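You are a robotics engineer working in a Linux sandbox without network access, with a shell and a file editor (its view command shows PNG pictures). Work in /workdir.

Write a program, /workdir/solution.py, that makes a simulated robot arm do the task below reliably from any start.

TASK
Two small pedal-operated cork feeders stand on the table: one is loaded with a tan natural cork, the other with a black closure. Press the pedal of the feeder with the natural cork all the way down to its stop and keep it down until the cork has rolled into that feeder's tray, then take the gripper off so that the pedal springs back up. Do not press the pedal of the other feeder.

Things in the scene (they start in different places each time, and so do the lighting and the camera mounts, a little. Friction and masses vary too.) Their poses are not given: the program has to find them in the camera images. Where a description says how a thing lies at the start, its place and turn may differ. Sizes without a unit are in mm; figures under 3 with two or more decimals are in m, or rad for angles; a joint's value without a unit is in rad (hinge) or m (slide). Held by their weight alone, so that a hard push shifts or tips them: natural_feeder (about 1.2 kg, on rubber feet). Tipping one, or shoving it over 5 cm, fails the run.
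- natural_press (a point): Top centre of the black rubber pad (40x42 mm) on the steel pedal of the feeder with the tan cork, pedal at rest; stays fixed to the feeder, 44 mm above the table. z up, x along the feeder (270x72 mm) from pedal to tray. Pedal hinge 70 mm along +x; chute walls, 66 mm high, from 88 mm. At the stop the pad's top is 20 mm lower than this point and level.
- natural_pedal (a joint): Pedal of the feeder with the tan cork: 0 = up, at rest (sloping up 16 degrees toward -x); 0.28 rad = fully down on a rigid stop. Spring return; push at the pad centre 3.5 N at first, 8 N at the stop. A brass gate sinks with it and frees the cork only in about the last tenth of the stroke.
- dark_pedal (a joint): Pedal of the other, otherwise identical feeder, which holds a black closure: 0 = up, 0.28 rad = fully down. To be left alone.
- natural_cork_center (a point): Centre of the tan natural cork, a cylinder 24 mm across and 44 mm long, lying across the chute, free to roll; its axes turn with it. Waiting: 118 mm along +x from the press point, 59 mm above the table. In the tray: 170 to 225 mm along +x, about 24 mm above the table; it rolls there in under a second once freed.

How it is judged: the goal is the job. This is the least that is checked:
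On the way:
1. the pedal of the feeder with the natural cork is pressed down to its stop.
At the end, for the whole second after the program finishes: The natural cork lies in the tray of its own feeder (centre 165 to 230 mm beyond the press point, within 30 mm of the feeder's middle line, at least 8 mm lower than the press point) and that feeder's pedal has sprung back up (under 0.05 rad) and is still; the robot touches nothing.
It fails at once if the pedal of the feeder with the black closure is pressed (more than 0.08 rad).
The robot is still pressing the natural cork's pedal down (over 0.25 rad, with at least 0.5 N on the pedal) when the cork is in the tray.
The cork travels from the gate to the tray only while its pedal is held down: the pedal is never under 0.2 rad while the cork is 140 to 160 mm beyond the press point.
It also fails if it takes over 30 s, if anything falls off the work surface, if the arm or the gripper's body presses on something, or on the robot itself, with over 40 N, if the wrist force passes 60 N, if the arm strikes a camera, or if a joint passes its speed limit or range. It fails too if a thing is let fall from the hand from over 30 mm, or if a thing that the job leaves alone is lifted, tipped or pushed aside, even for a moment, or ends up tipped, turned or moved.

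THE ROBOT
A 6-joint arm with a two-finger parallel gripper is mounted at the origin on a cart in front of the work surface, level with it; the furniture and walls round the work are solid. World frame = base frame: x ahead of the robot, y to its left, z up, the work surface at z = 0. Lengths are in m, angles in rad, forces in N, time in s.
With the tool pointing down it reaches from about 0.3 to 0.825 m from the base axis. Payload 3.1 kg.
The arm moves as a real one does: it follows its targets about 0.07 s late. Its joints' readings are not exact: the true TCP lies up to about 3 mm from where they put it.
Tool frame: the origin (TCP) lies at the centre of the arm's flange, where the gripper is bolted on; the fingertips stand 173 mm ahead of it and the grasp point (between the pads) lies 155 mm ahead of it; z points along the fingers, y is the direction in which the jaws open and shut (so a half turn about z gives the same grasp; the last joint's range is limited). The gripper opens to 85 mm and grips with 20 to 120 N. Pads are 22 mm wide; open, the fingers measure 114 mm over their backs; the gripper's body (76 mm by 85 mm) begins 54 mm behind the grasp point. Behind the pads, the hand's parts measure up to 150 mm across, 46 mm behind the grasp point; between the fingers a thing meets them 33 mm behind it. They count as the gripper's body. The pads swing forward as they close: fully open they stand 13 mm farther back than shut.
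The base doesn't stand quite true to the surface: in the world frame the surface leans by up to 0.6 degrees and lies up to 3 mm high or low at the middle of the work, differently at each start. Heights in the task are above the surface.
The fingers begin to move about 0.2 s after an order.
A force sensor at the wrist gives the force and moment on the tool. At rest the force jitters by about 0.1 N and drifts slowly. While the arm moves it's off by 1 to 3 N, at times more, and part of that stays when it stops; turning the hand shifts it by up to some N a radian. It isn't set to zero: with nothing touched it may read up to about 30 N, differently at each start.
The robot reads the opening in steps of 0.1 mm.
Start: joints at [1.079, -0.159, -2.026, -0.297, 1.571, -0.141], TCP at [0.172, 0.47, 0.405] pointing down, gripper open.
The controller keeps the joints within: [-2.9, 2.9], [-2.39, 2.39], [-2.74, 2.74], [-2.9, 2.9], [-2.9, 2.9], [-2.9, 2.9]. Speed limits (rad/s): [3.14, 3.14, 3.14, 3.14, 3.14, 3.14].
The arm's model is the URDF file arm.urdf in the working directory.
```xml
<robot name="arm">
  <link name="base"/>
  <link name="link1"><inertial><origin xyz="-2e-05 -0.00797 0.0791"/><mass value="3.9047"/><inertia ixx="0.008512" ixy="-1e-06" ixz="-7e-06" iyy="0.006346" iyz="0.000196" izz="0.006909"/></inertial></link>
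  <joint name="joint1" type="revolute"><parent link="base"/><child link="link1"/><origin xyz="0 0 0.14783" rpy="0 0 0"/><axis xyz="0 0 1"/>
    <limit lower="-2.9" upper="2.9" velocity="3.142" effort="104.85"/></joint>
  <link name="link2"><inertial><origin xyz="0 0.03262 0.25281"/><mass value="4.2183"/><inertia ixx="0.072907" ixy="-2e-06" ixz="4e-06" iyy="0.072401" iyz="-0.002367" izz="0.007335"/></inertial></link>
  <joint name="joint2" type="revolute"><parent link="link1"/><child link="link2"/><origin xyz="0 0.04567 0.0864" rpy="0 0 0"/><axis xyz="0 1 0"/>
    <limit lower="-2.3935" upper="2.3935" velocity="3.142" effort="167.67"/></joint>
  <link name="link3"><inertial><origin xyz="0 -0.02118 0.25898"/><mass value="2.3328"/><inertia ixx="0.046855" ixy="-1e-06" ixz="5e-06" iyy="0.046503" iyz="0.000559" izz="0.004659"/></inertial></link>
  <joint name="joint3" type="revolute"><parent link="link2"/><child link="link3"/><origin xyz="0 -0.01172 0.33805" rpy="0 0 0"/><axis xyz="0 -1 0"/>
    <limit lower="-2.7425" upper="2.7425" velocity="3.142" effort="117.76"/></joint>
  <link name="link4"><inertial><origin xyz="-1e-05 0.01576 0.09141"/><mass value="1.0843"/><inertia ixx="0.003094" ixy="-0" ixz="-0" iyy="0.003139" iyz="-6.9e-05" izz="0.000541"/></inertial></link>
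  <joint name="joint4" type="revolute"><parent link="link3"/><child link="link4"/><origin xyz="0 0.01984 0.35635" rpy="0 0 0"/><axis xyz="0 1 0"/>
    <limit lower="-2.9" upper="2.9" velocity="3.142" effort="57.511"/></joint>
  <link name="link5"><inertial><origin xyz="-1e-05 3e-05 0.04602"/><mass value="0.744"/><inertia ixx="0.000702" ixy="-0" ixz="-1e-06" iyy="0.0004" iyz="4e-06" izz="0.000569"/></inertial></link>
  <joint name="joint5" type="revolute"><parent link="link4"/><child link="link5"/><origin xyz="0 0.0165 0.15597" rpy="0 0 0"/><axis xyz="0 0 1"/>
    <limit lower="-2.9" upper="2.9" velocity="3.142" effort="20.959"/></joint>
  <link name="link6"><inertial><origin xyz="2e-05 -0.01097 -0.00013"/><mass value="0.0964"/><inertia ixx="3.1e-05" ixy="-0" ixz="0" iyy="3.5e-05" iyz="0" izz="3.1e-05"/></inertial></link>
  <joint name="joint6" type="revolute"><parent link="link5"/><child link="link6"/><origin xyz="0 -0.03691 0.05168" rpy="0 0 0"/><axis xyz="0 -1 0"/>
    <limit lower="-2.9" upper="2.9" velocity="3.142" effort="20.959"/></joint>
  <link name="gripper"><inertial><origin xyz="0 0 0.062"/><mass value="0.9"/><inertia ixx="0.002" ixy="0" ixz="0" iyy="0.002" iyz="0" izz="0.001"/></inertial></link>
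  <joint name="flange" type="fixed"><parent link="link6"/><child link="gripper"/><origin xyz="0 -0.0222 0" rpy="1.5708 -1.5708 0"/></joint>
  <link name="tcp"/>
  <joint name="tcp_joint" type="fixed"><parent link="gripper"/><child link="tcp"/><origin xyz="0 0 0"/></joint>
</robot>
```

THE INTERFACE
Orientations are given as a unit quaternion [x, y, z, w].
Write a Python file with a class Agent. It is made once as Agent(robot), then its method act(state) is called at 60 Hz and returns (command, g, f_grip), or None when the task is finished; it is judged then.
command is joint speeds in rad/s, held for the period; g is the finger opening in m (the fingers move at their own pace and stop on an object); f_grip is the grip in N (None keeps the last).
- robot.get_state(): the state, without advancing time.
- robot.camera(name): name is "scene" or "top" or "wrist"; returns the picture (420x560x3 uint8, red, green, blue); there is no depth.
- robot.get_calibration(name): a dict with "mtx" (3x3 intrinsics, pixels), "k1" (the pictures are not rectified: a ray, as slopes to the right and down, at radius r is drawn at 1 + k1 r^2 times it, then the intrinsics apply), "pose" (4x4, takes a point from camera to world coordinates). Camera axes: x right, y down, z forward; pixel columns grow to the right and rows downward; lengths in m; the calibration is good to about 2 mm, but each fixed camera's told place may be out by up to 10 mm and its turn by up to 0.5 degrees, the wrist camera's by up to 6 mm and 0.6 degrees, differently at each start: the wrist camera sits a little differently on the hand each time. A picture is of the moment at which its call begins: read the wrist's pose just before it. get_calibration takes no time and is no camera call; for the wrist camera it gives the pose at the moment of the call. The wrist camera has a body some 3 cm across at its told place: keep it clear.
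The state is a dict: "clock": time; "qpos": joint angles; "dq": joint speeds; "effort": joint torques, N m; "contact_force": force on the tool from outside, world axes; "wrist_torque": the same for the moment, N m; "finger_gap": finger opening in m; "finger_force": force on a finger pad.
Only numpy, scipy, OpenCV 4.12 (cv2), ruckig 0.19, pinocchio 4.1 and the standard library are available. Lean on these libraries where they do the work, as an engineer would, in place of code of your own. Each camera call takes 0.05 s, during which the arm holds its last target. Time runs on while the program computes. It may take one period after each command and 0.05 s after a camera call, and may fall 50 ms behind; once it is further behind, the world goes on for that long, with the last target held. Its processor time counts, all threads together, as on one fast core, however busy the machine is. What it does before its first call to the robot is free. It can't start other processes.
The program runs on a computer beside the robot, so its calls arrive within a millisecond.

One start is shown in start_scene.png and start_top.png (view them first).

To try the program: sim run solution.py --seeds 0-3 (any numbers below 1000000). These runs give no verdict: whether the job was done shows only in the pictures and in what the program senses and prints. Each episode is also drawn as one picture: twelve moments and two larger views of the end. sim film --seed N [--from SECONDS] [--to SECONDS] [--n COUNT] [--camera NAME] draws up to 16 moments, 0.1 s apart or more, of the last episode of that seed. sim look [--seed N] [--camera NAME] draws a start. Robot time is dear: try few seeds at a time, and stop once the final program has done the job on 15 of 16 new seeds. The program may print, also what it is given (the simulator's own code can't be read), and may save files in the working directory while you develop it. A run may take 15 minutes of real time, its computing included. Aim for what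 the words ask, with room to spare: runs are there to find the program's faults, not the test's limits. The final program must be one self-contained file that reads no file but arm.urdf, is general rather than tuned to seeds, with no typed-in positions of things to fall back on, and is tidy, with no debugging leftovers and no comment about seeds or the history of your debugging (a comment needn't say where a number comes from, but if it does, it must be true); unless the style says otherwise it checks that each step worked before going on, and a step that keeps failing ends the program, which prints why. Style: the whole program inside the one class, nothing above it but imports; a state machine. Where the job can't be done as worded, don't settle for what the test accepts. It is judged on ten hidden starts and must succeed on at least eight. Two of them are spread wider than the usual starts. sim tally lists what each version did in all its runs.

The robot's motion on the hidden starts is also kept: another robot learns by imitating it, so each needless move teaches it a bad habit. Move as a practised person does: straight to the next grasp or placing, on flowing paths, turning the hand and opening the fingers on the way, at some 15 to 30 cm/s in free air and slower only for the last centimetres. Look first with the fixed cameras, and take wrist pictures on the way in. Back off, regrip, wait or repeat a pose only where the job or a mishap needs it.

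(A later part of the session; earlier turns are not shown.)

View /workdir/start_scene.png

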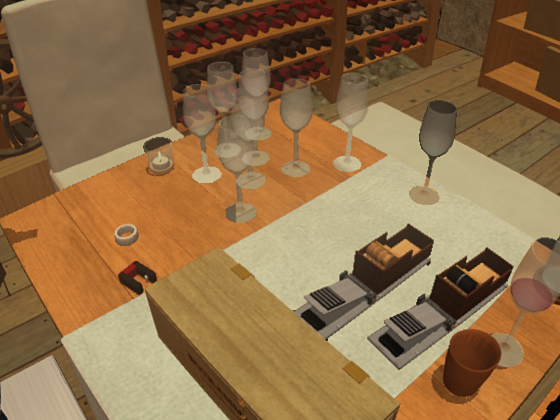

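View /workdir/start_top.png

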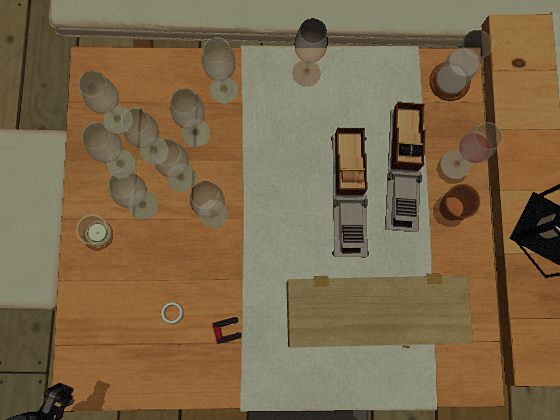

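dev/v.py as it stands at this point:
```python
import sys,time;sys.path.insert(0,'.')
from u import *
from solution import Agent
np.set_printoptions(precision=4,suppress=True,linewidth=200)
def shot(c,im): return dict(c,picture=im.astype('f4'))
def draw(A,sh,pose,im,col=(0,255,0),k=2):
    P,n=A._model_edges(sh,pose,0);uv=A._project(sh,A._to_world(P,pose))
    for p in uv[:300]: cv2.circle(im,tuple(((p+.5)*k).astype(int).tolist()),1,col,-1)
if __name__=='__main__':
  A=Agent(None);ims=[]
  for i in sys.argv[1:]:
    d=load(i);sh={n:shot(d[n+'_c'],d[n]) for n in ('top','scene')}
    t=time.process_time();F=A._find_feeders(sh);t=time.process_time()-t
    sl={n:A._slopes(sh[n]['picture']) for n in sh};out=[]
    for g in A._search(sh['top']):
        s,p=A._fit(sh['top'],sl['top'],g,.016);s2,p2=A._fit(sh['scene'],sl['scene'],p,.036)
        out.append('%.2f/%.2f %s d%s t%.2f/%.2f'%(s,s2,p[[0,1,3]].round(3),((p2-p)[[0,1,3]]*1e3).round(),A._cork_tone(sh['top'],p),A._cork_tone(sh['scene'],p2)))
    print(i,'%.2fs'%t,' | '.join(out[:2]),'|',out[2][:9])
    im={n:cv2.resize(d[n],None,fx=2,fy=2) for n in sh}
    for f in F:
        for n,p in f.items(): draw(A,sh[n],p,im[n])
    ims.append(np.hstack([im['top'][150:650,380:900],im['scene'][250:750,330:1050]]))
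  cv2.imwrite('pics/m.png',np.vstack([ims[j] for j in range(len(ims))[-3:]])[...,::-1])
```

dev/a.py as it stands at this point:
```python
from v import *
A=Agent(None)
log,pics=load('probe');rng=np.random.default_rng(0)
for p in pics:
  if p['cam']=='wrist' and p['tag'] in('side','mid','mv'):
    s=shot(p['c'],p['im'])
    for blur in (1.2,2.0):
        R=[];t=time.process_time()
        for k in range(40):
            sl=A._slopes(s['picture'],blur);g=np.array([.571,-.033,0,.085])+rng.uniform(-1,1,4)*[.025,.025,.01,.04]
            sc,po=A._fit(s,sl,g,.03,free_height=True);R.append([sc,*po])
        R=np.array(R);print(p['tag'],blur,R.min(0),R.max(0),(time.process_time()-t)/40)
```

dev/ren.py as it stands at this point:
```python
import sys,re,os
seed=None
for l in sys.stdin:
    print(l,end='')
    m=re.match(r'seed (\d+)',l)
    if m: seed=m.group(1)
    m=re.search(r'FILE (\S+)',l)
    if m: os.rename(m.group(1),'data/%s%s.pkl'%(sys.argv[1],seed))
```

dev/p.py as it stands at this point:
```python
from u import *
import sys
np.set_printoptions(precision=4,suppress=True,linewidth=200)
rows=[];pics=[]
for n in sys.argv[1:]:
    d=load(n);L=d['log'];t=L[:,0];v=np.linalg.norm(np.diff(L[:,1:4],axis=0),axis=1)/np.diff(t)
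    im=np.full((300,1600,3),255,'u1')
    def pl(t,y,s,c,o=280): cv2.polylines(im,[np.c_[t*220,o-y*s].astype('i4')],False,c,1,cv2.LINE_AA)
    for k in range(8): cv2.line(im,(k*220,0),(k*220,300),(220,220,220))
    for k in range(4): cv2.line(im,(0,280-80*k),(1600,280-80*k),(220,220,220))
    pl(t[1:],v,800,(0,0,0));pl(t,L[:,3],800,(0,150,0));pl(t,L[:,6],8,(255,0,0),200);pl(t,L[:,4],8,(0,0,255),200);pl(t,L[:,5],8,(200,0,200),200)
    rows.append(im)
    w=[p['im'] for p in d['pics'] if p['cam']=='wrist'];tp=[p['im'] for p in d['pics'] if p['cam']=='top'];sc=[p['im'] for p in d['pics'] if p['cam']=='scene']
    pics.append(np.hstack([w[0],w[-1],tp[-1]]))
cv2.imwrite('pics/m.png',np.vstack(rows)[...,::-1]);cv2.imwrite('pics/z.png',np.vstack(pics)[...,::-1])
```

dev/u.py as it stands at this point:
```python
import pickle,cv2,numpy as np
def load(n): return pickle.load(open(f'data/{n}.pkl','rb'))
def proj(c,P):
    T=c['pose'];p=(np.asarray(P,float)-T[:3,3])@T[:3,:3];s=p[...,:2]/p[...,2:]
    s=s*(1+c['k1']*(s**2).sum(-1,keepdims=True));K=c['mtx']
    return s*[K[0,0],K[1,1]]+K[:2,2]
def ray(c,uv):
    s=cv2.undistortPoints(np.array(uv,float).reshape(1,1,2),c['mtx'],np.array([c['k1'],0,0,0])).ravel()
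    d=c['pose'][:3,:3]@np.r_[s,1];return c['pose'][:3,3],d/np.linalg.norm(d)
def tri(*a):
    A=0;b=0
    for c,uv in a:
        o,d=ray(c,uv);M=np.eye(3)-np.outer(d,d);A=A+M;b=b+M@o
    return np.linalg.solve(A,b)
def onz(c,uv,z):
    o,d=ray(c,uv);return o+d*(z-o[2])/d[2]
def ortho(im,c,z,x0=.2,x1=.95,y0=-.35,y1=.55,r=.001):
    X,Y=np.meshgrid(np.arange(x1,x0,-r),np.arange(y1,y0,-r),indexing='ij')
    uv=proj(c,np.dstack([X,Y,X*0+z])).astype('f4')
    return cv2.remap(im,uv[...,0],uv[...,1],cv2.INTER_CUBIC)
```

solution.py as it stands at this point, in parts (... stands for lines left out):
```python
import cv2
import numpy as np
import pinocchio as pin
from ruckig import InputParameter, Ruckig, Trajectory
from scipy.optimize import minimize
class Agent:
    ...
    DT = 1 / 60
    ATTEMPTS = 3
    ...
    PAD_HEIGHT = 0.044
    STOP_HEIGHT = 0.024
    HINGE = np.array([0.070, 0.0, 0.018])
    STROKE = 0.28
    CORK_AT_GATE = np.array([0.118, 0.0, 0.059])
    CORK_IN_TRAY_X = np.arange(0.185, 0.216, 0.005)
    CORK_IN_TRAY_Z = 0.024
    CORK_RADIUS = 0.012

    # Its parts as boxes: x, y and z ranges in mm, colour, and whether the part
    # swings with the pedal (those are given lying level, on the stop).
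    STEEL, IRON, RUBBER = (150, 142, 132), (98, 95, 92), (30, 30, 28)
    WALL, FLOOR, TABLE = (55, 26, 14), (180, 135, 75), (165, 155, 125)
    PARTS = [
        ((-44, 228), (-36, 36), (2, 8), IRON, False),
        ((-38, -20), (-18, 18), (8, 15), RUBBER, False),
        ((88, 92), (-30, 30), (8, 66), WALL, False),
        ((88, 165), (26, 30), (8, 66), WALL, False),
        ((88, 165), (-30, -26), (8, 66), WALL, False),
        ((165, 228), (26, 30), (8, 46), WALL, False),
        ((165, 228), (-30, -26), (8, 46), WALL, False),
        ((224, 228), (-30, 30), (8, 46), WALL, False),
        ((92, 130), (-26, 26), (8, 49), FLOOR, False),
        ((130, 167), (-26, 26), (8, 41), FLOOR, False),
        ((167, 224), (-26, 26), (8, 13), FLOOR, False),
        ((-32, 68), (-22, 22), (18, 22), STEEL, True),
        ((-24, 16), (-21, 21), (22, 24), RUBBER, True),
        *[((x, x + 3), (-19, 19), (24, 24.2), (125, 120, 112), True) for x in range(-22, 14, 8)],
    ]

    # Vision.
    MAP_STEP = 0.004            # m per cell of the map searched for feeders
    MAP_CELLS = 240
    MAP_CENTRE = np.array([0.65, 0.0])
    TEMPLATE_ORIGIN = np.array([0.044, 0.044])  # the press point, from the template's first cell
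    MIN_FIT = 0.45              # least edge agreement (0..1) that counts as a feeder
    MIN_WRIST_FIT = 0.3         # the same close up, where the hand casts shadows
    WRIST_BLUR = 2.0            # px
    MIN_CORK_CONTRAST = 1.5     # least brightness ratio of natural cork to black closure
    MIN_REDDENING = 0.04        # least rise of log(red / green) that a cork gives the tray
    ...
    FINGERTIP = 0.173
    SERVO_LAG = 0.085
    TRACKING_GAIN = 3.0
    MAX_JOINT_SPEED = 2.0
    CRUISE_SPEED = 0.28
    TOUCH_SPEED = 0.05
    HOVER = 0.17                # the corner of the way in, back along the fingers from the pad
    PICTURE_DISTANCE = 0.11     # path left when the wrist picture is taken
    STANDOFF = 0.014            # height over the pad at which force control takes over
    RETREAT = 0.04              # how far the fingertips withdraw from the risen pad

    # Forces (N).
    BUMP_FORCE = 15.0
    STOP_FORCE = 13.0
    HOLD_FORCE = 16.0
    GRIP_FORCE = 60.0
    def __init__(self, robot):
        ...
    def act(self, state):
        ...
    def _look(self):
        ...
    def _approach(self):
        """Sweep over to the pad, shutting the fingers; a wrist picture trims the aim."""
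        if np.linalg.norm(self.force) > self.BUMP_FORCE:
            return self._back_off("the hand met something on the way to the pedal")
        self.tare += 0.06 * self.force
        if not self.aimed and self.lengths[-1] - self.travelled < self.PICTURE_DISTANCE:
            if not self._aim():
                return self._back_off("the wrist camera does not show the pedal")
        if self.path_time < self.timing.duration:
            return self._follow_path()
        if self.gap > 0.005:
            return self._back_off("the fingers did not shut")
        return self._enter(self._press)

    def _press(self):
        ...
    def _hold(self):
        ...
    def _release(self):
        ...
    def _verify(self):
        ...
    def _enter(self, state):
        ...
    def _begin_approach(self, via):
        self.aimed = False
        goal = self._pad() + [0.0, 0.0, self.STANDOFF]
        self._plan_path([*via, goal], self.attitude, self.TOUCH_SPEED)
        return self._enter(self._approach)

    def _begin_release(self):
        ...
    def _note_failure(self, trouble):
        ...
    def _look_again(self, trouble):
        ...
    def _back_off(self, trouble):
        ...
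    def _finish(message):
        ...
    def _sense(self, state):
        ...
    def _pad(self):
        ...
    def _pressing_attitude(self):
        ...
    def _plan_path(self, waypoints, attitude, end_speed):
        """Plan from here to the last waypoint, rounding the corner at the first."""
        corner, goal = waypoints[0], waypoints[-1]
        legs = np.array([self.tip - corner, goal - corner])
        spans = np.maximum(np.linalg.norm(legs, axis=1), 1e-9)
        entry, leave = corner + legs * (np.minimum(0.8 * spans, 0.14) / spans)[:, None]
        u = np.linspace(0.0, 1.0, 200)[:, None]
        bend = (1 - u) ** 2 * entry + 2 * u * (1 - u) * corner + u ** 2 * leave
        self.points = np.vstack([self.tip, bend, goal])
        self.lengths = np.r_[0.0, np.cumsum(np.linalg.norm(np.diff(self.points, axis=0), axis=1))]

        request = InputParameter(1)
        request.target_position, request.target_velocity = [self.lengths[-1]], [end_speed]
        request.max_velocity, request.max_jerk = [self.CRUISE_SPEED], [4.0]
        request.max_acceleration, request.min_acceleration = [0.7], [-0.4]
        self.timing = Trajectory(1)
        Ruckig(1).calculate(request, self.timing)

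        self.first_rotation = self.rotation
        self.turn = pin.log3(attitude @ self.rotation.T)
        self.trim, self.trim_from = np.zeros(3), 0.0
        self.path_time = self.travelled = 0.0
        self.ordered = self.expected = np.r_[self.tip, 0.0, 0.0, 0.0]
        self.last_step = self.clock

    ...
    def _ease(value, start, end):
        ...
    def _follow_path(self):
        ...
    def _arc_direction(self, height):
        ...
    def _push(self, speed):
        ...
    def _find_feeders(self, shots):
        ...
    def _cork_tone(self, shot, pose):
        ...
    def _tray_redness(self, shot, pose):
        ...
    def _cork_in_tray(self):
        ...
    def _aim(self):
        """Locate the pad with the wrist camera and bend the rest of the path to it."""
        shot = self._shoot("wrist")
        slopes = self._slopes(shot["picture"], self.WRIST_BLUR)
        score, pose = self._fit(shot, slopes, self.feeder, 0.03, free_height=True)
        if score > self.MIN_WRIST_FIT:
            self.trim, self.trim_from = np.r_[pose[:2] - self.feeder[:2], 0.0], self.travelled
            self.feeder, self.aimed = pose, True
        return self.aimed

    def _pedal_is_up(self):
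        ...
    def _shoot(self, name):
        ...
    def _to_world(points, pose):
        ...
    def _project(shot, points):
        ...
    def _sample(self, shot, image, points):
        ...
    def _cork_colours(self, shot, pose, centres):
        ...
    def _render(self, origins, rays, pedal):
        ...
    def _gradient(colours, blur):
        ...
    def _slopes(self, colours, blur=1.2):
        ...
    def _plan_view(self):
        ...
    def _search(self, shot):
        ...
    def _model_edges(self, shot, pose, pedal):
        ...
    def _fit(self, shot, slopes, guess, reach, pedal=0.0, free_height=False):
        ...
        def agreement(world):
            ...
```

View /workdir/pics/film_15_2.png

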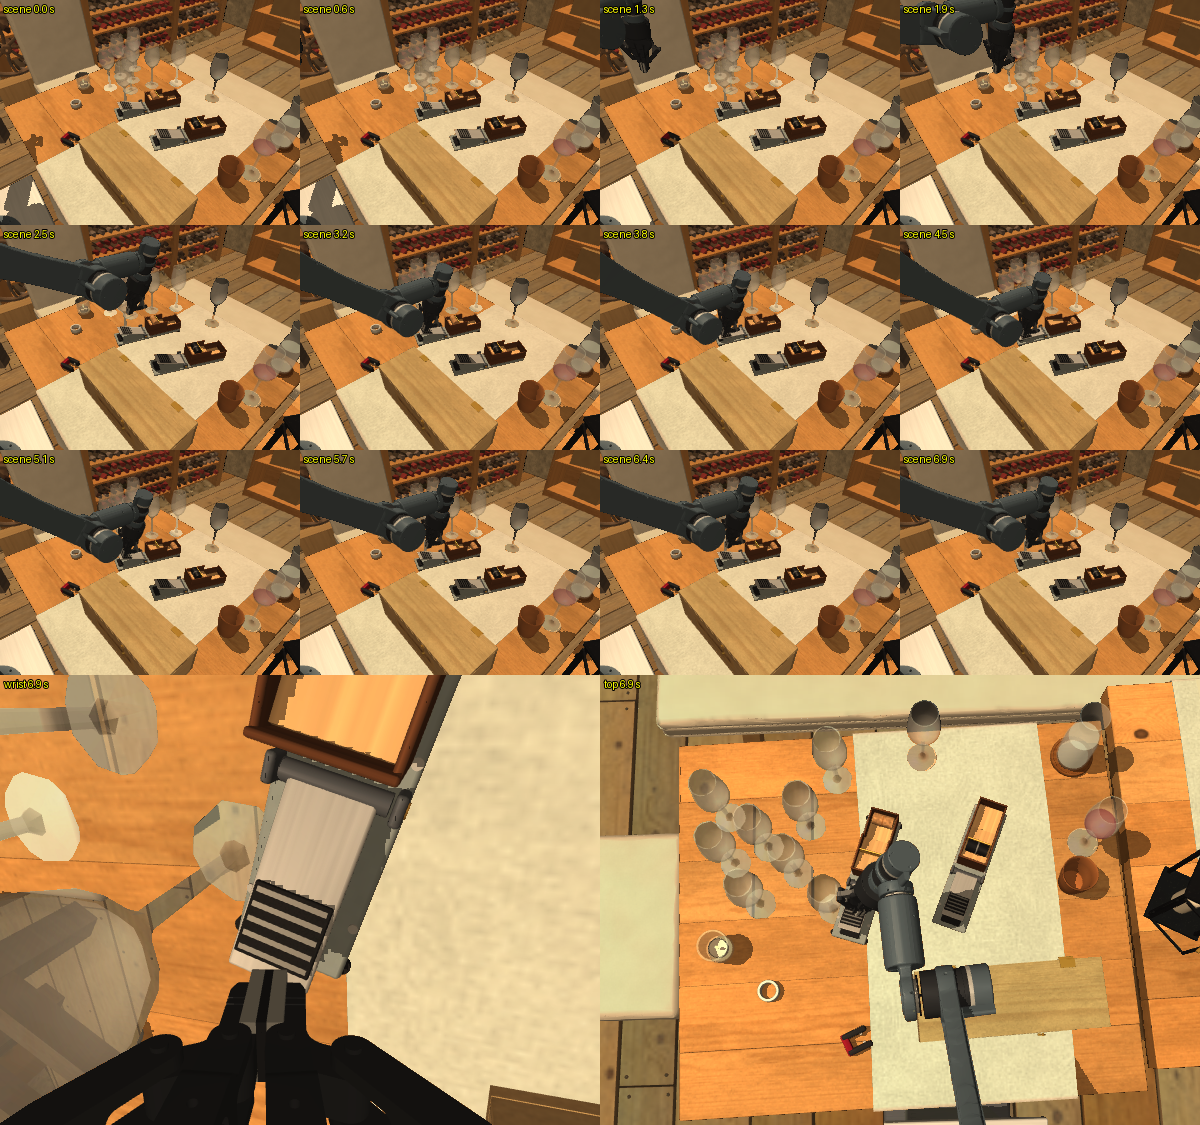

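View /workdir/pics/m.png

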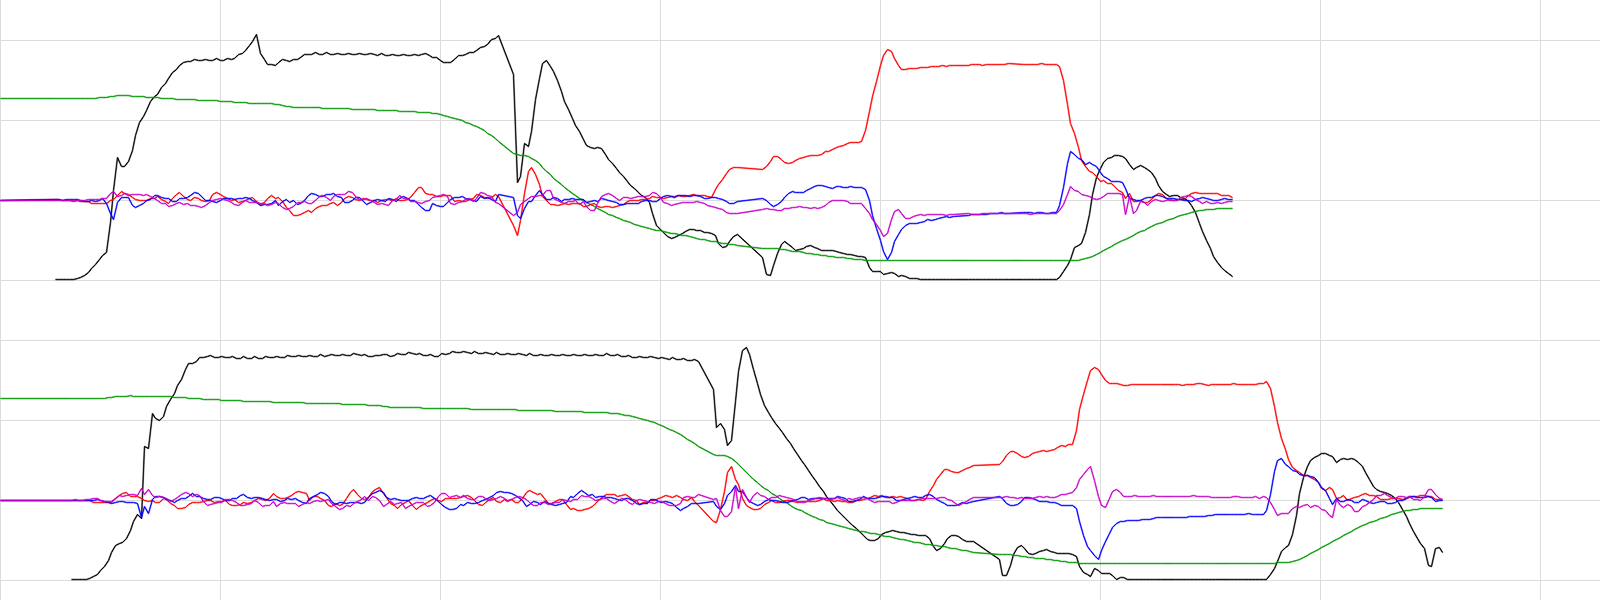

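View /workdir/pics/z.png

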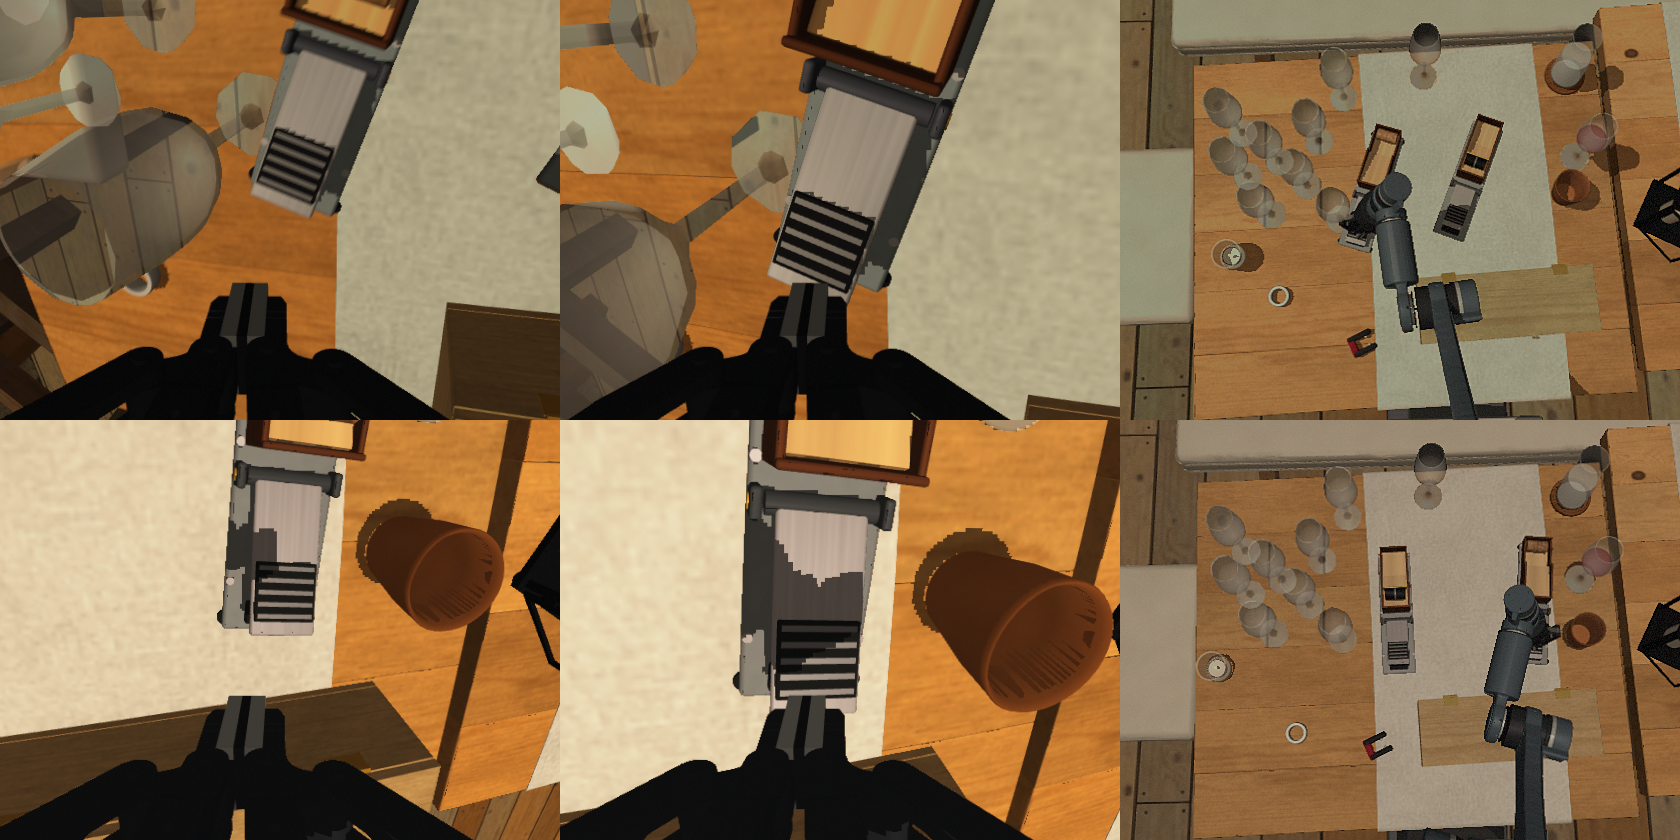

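```bash
cd /workdir; cat > dev/a.py <<'E'
from v import *
A=Agent(None)
log,pics=load('probe')
S=[(shot(p['c'],p['im']),np.array([.571,-.033,0,.085])) for p in pics if p['cam']=='wrist' and p['tag'] in('side','mid','mv')]
for n in ('r2','r3'):
    d=load(n);p=[p for p in d['pics'] if p['cam']=='wrist'];S.append((shot(p[0]['c'],p[0]['im']),d['feeder']))
    if n=='r2': print('glass foot',onz(p[-1]['c'],(210,165),.008))
full=list(A.PARTS)
bar=[((68,77),(-29,29),(13,23),(75,75,70),False),((62,79),(29,35),(8,27),(75,75,70),False),((62,79),(-35,-29),(8,27),(75,75,70),False)]
for name,parts in (('stripes',full),('plain',full[:13]),('plain+bar',full[:13]+bar),('stripes+bar',full+bar)):
  A.PARTS=parts;rng=np.random.default_rng(0);print(name)
  for s,g0 in S:
        R=[];sl=A._slopes(s['picture'],2.0)
        for k in range(40):
            g=g0+rng.uniform(-1,1,4)*[.022,.022,.01,.04]
            sc,po=A._fit(s,sl,g,.03,free_height=True);R.append([sc,*(po-g0)*1e3])
        R=np.array(R);print('  ',R.min(0).round(2),R.max(0).round(2))
E
OMP_NUM_THREADS=1 python dev/a.py
```

```text
glass foot [0.5721 0.2483 0.008 ]
stripes
   [  0.45 -10.32  -1.67 -13.43  -8.07] [ 0.62  3.52  1.01  6.33 14.56]
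   [  0.47  -0.95  -0.67 -12.48 -17.06] [0.62 2.21 0.57 1.18 3.2 ]
   [  0.35 -16.18  -1.35  -6.12 -16.27] [0.62 0.8  0.03 2.1  9.11]
   [  0.53  -1.83  -0.54  -4.34 -18.15] [ 0.69  0.65  0.97  1.8  12.12]
   [ 0.61 -1.55 -1.13 -3.67 -3.13] [ 0.73  0.31  0.33  1.26 15.62]
plain
   [  0.45  -0.31  -0.78  -4.1  -13.76] [ 0.58  2.58  0.47  1.63 12.79]
   [  0.46  -1.4   -0.6   -7.15 -16.16] [0.59 2.13 0.73 1.28 6.52]
   [  0.44  -0.8   -0.84  -5.58 -16.04] [ 0.56  3.23  0.1   2.68 11.09]
   [  0.43  -1.47  -0.96  -7.88 -29.69] [ 0.61  0.97  1.27  0.22 15.82]
   [ 0.48 -0.43 -0.84 -4.06 -7.68] [ 0.66  0.85  1.1   4.53 14.02]
plain+bar
   [  0.48  -0.16  -0.84  -4.24 -10.01] [ 0.58  3.    0.46  4.01 19.66]
   [  0.5   -0.65  -0.65  -5.78 -16.3 ] [0.6  1.9  0.4  0.9  3.73]
   [  0.46  -0.81  -1.2   -4.74 -15.92] [ 0.57  2.63  0.23  1.29 10.94]
   [  0.45  -1.28  -0.95  -8.71 -29.16] [ 0.63  0.75  1.62 -0.24  9.62]
   [ 0.51 -0.61 -1.43 -6.29 -5.62] [ 0.67  0.67  0.84  4.17 18.96]
stripes+bar
   [  0.42  -9.55  -1.18 -13.59  -8.91] [ 0.64  2.47  0.65  1.97 11.24]
   [  0.52  -0.9   -0.74  -2.25 -13.84] [0.64 1.39 0.1  2.54 2.79]
   [  0.3  -12.15  -1.75 -12.1  -12.41] [0.62 1.97 0.7  8.6  4.33]
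   [  0.53  -1.44  -0.87  -3.33 -17.78] [ 0.68  0.32  0.78  1.53 12.07]
   [ 0.6  -0.77 -0.77 -1.62 -0.57] [ 0.74  0.3   0.61  1.58 17.49]
```

```bash
cd /workdir; python - <<'E'
s=open('solution.py').read()
def rep(a,b):
    global s
    assert s.count(a)==1,a
    s=s.replace(a,b)
rep('''        *[((x, x + 3), (-19, 19), (24, 24.2), (125, 120, 112), True) for x in range(-22, 14, 8)],
''','')
rep('''        ((88, 92), (-30, 30)''','''        ((68, 77), (-29, 29), (13, 23), DARK_IRON, False),
        ((62, 79), (29, 35), (8, 27), DARK_IRON, False),
        ((62, 79), (-35, -29), (8, 27), DARK_IRON, False),
        ((88, 92), (-30, 30)''')
rep('''    STEEL, IRON, RUBBER = (150, 142, 132), (98, 95, 92), (30, 30, 28)''','''    STEEL, IRON, DARK_IRON, RUBBER = (150, 142, 132), (98, 95, 92), (75, 75, 70), (30, 30, 28)''')
rep('''goal = self._pad() + [0.0, 0.0, self.STANDOFF]''','''goal = self._pad() + self.STANDOFF * self._arc_direction(self.PAD_HEIGHT)''')
rep('''            if not self._aim():
                return self._back_off("the wrist camera does not show the pedal")
''','''            self.aimed = True
            if not self._aim() and len(self.views) < 2:
                return self._back_off("no second camera confirms where the pedal is")
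''')
rep('''        if score > self.MIN_WRIST_FIT:
            self.trim, self.trim_from = np.r_[pose[:2] - self.feeder[:2], 0.0], self.travelled
            self.feeder, self.aimed = pose, True
        return self.aimed
''','''        if score < self.MIN_WRIST_FIT:
            print("The wrist camera does not show the pedal clearly.")
            return False
        self.trim, self.trim_from = np.r_[pose[:2] - self.feeder[:2], 0.0], self.travelled
        self.feeder = pose
        return True
''')
rep('[0.7], [-0.4]','[0.7], [-0.35]')
rep('PICTURE_DISTANCE = 0.11 ','PICTURE_DISTANCE = 0.10 ')
rep('STANDOFF = 0.014 ','STANDOFF = 0.012 ')
open('solution.py','w').write(s)
E
OMP_NUM_THREADS=1 python dev/v.py s0 s1 s2 s3 s4 s5 s6 s9 s10 s7 s8 s11
(cat solution.py; echo NEG=True; cat dev/wrap.py) > dev/run.py; sim run dev/run.py --seeds 8-9 | python dev/ren.py r;  sim run dev/run.py --seeds 11 | python dev/ren.py r; python dev/p.py r8 r9 r11
```

View /workdir/pics/z.png

```text
s0 0.41s 0.81/0.75 [ 0.545  0.141 -0.364] d[-2.  4. -4.] t4.49/4.63 | 0.83/0.69 [ 0.616 -0.089 -0.174] d[-3. -1. -3.] t3.10/3.62 | 0.35/0.23
s1 0.41s 0.86/0.75 [ 0.565 -0.022  0.087] d[ 11. -15. -16.] t4.63/4.82 | 0.78/0.73 [0.581 0.19  0.174] d[  9. -14. -18.] t3.13/2.85 | 0.37/0.34
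s2 0.42s 0.76/0.72 [ 0.559  0.211 -0.309] d[-14.   4. -15.] t4.56/4.69 | 0.77/0.76 [ 0.577  0.004 -0.392] d[-16.   3.  -2.] t3.13/3.55 | 0.37/0.18
s3 0.40s 0.80/0.63 [ 0.559 -0.163 -0.093] d[-5.  6. 11.] t4.46/4.53 | 0.77/0.67 [0.54  0.124 0.037] d[-5.  5. -3.] t3.49/2.97 | 0.34/0.22
s4 0.37s 0.76/0.66 [ 0.523 -0.137  0.04 ] d[ 8. -1. -2.] t3.32/3.49 | 0.73/0.74 [ 0.592  0.074 -0.327] d[6. 2. 4.] t4.66/4.72 | 0.29/0.26
s5 0.39s 0.82/0.66 [ 0.556 -0.038 -0.22 ] d[ 3. -2. -3.] t4.74/5.03 | 0.78/0.72 [ 0.58   0.092 -0.315] d[ 2. -1. 11.] t3.30/3.15 | 0.36/0.22
s6 0.42s 0.72/0.74 [ 0.6   -0.089 -0.187] d[  6.  11. -15.] t3.79/3.46 | 0.68/0.63 [ 0.495  0.177 -0.176] d[  6.  15. -14.] t4.52/4.76 | 0.32/0.25
s9 0.44s 0.83/0.63 [ 0.53  -0.141 -0.001] d[-12.   2.  -5.] t4.70/4.89 | 0.74/0.67 [0.53  0.146 0.217] d[-14.   4. -11.] t3.32/2.99 | 0.36/0.34
s10 0.42s 0.82/0.71 [ 0.63 -0.15  0.02] d[  8.   1. -18.] t3.25/3.22 | 0.79/0.71 [ 0.568  0.034 -0.276] d[  9.   6. -31.] t4.66/4.81 | 0.30/0.21
s7 0.37s 0.80/0.66 [ 0.536  0.038 -0.242] d[ -8.   0. -19.] t4.46/4.80 | 0.69/0.66 [0.57  0.224 0.038] d[ -7.   1. -19.] t3.23/3.49 | 0.43/0.23
s8 0.39s 0.80/0.73 [ 0.598 -0.023 -0.251] d[ 7.  3. -6.] t3.39/3.77 | 0.63/0.64 [0.423 0.247 0.001] d[ 8.  1. -7.] t4.71/4.91 | 0.34/0.21
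s11 0.27s 0.84/0.54 [0.489 0.03  0.028] d[ 0. -7. -7.] t2.91/2.83 | 0.77/0.71 [ 0.428  0.234 -0.338] d[ 1. -9.  1.] t4.43/4.43 | 0.37/0.27
seed 8: ran (6.58 s, 0.22 s of it while the program computed)
  peaks (forces smoothed over 0.04 s; joint_speed as a share of its limit): {'wrist_N': 23.02, 'joint_speed': 0.27}
  printed:
    0.00 _approach [0.169  0.4664 0.2265] [0. 0. 0.] [ 0.4265  0.2478  0.     -0.0027]
       fit 0.0 0.59 [-1.9  1.4  4.3  3.6]
    2.68 _press [0.4274 0.2476 0.0604] [ 0.1 -0.1  0.1] [0.4246 0.2492 0.0043 0.0008]
      negative:
       tray 3.02 top [-0. -0. -0. -0. -0. -0. -0.]
       tray 3.02 scene [-0.01 -0.01 -0.01 -0.01 -0.01 -0.    0.  ]
    3.60 _hold [0.416  0.254  0.0246] [-1.2 -6.1 14.9] [0.4246 0.2492 0.0043 0.0008]
       tray 3.95 top [-0.   -0.   -0.    0.02  0.05  0.08  0.15]
       tray 4.20 top [ 0.   -0.   -0.    0.02  0.05  0.08  0.16]
    4.20 _release [0.4161 0.2544 0.0243] [ 1.4 -5.  19.1] [0.4246 0.2492 0.0043 0.0008]
    5.23 _verify [0.4299 0.2403 0.0886] [-0.2  0.1  0.4] [0.4246 0.2492 0.0043 0.0008]
       fit 0.0 0.49 [-0.1  2.3 -3.4  4.8]
       fit 0.14 0.4 [-0.1  1.  -1.5 12. ]
       fit 0.28 0.38 [-0.2  2.1 -4.5  9.5]
    Done: the natural cork is in its tray and the pedal is back up.
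    FILE data/t3161769.pkl
seed 9: ran (7.78 s, 0.2 s of it while the program computed)
  peaks (forces smoothed over 0.04 s; joint_speed as a share of its limit): {'wrist_N': 19.76, 'joint_speed': 0.24}
  printed:
    0.00 _approach [0.1686 0.4666 0.2265] [0. 0. 0.] [ 0.524  -0.1403  0.     -0.0032]
       fit 0.0 0.54 [-0.3 -8.9  0.7  8.7]
    3.82 _press [ 0.527  -0.1481  0.0597] [ 0.4  0.5 -0.1] [ 0.5237 -0.1491  0.0007  0.0054]
      negative:
       tray 4.15 top [-0. -0. -0.  0. -0. -0. -0.]
       tray 4.15 scene [-0.12 -0.12 -0.12 -0.08 -0.04 -0.02 -0.02]
    4.80 _hold [ 0.5187 -0.1478  0.025 ] [-4.9  2.7 13.5] [ 0.5237 -0.1491  0.0007  0.0054]
       tray 5.15 top [-0.    0.05  0.14  0.22  0.21  0.1  -0.02]
       tray 5.40 top [-0.    0.06  0.15  0.22  0.21  0.1  -0.02]
    5.40 _release [ 0.519  -0.1478  0.0248] [-1.9  1.1 16.2] [ 0.5237 -0.1491  0.0007  0.0054]
    6.43 _verify [ 0.5314 -0.1388  0.0896] [ 0.1  0.4 -0. ] [ 0.5237 -0.1491  0.0007  0.0054]
       fit 0.0 0.45 [-0.4  0.4  0.2  2.5]
       fit 0.14 0.43 [-0.3  0.3  1.4  6.6]
       fit 0.28 0.4 [-0.3  0.7 -0.7 -4.8]
    Done: the natural cork is in its tray and the pedal is back up.
    FILE data/t3220261.pkl
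seed 8 drawn, picture: /workdir/pics/film_17_8.png
seed 9 drawn, picture: /workdir/pics/film_17_9.png
2 run
seed 11: ran (6.7 s, 0.22 s of it while the program computed)
  peaks (forces smoothed over 0.04 s; joint_speed as a share of its limit): {'wrist_N': 23.8, 'joint_speed': 0.27}
  printed:
    0.00 _approach [0.1703 0.4659 0.2265] [0. 0. 0.] [ 0.4279  0.2297  0.     -0.3374]
       fit 0.0 0.5 [ 9.  -0.4 -9.4  8. ]
    2.73 _press [0.4395 0.2264 0.0598] [-0.   0.1 -0.2] [ 0.4369  0.2293 -0.0094 -0.3294]
      negative:
       tray 3.30 top [-0. -0. -0. -0. -0. -0. -0.]
       tray 3.30 scene [-0. -0.  0.  0. -0. -0.  0.]
    3.70 _hold [0.4282 0.2353 0.0207] [-2.4 -5.5 13.6] [ 0.4369  0.2293 -0.0094 -0.3294]
       tray 4.05 top [-0.    0.02  0.04  0.06  0.07  0.04  0.02]
       tray 4.30 top [-0.    0.02  0.04  0.06  0.06  0.03  0.02]
    4.30 _release [0.4284 0.2356 0.0203] [ 0.6 -5.  18.8] [ 0.4369  0.2293 -0.0094 -0.3294]
    5.35 _verify [0.4417 0.2195 0.0885] [-0.2  0.3 -0.1] [ 0.4369  0.2293 -0.0094 -0.3294]
       fit 0.0 0.45 [0.1 1.  2.1 4.7]
       fit 0.14 0.4 [ 0.5  2.2  2.3 -8.1]
       fit 0.28 0.36 [  0.8   2.6   3.8 -13.7]
    Done: the natural cork is in its tray and the pedal is back up.
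    FILE data/t3060630.pkl
seed 11 drawn, picture: /workdir/pics/film_18_11.png
1 run
```

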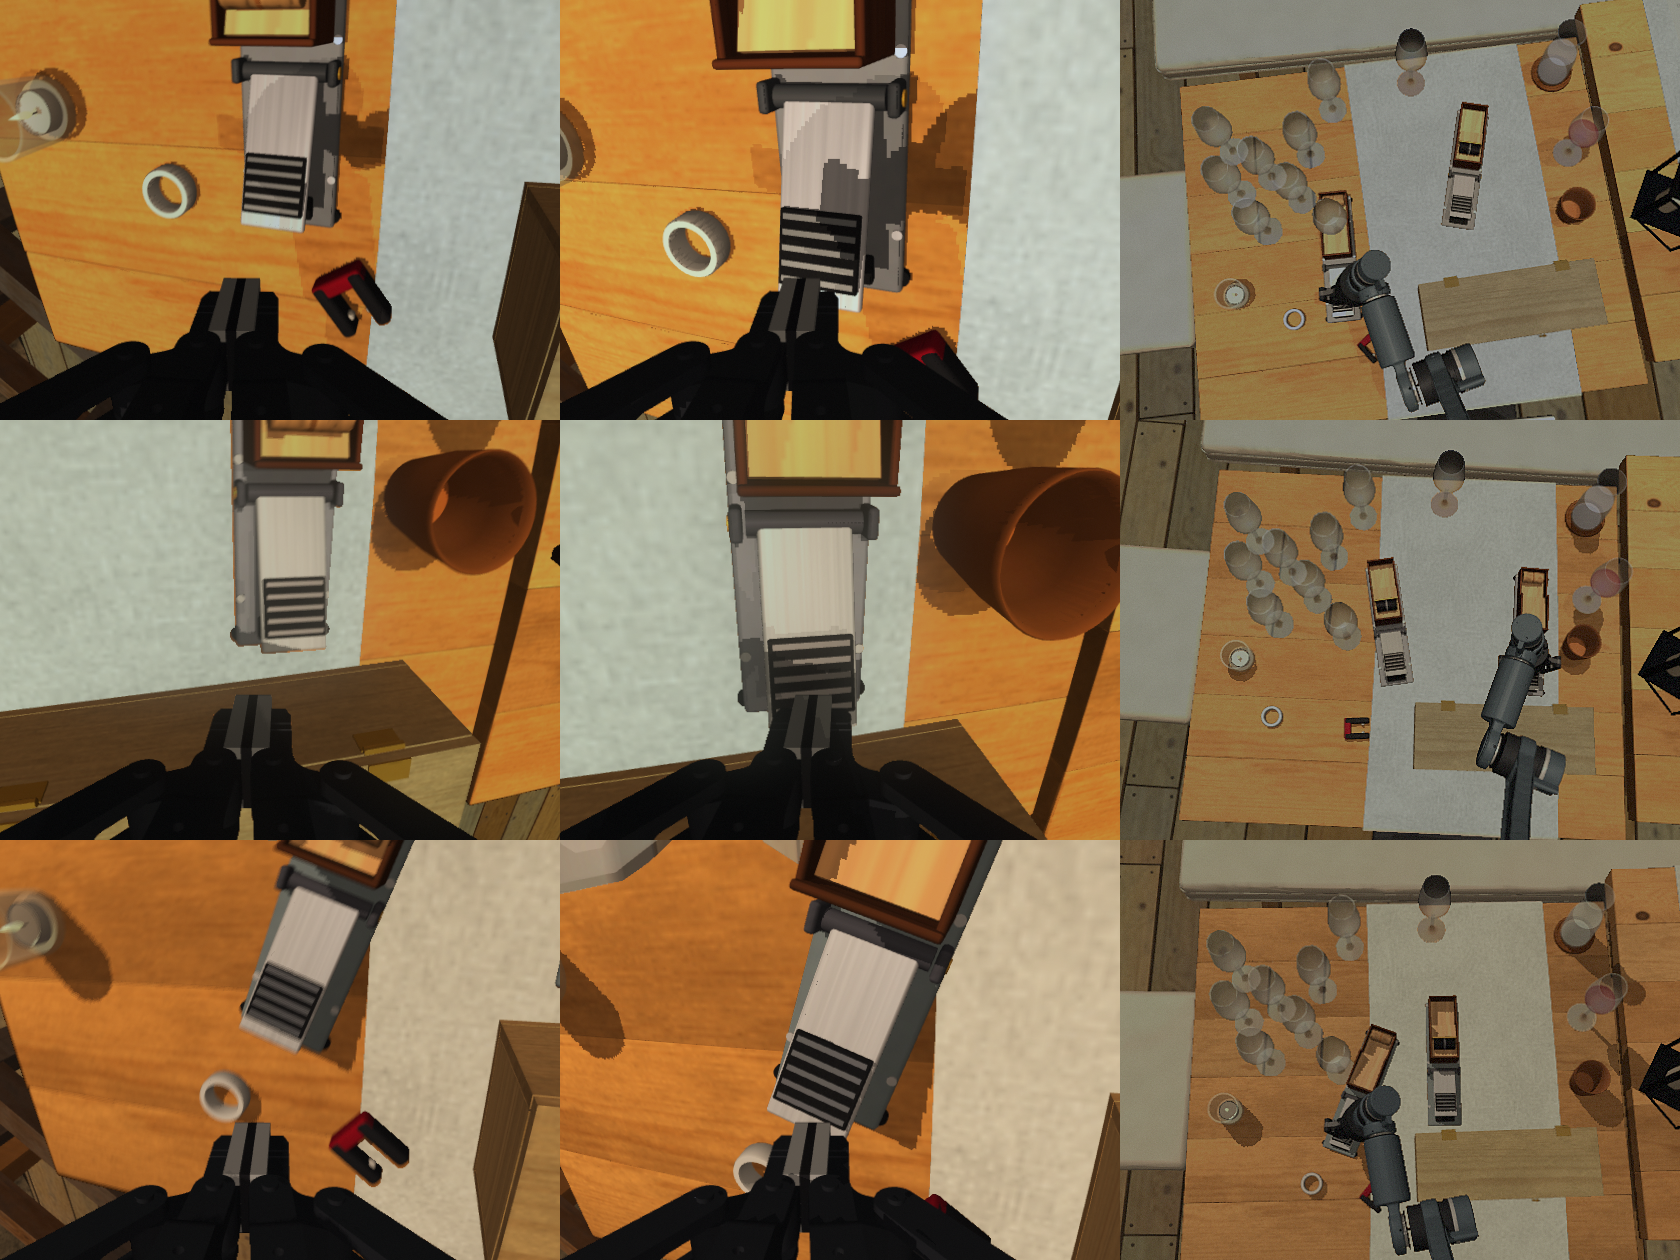

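```bash
cd /workdir; cat > dev/a.py <<'E'
from u import *
np.set_printoptions(precision=1,suppress=True,linewidth=220)
for n in ('r2','r3','r8','r9','r11'):
    d=load(n);L=d['log'];t0=[p['t'] for p in d['pics'] if p['state']=='_hold'][-1]
    L=L[L[:,0]>=t0][:40];print(n);print((L[4::2,3]-L[0,3])*1e3);print(L[4::2,6])
E
python dev/a.py
```

```text
r2
[ 0.  -0.  -0.   0.   0.1  0.6  1.   2.5  5.6 10.  14.9 19.9 24.9 29.4 33.9 38.5 42.8 46.7]
[17.  17.  17.  17.  15.   9.6  6.5  4.2  3.4  2.4  2.   1.7  1.   0.8 -0.2 -0.3  0.1  0.8]
r3
[-0.  -0.  -0.  -0.   0.   0.4  0.8  2.2  5.3  9.7 14.7 19.9 25.  30.  35.  39.9 44.6 48.8]
[14.4 14.5 14.5 14.5 14.   9.7  6.4  4.   3.4  3.1  2.5  1.5  1.6  0.2  0.5  0.1  0.5  0.8]
r8
[-0.   0.   0.2  0.4  0.7  0.9  1.8  3.8  7.3 11.7 16.5 21.5 26.1 30.5 35.  39.5 43.6 47.2]
[19.3 18.8 16.6 13.3  9.4  7.2  5.6  4.6  4.3  4.1  2.9  2.3  1.4 -0.2 -0.2  0.5  1.3  1.2]
r9
[-0.   0.   0.   0.   0.2  0.5  1.1  3.   6.4 10.6 15.2 20.1 24.7 29.1 33.7 38.3 42.6 46.4]
[16.3 16.3 16.2 16.1 13.4  9.   5.9  5.   4.1  3.3  2.1  1.6  1.2  0.5  0.2  0.2  0.5  0.4]
r11
[-0.   0.   0.2  0.4  0.8  1.1  2.2  4.5  7.8 12.1 16.9 21.9 26.7 31.4 36.1 40.8 45.2 49.1]
[19.  18.7 16.6 12.9  8.5  5.9  4.8  4.2  3.3  2.9  1.9  1.5  0.8 -0.4  0.3 -0.2  0.1  0.4]
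```

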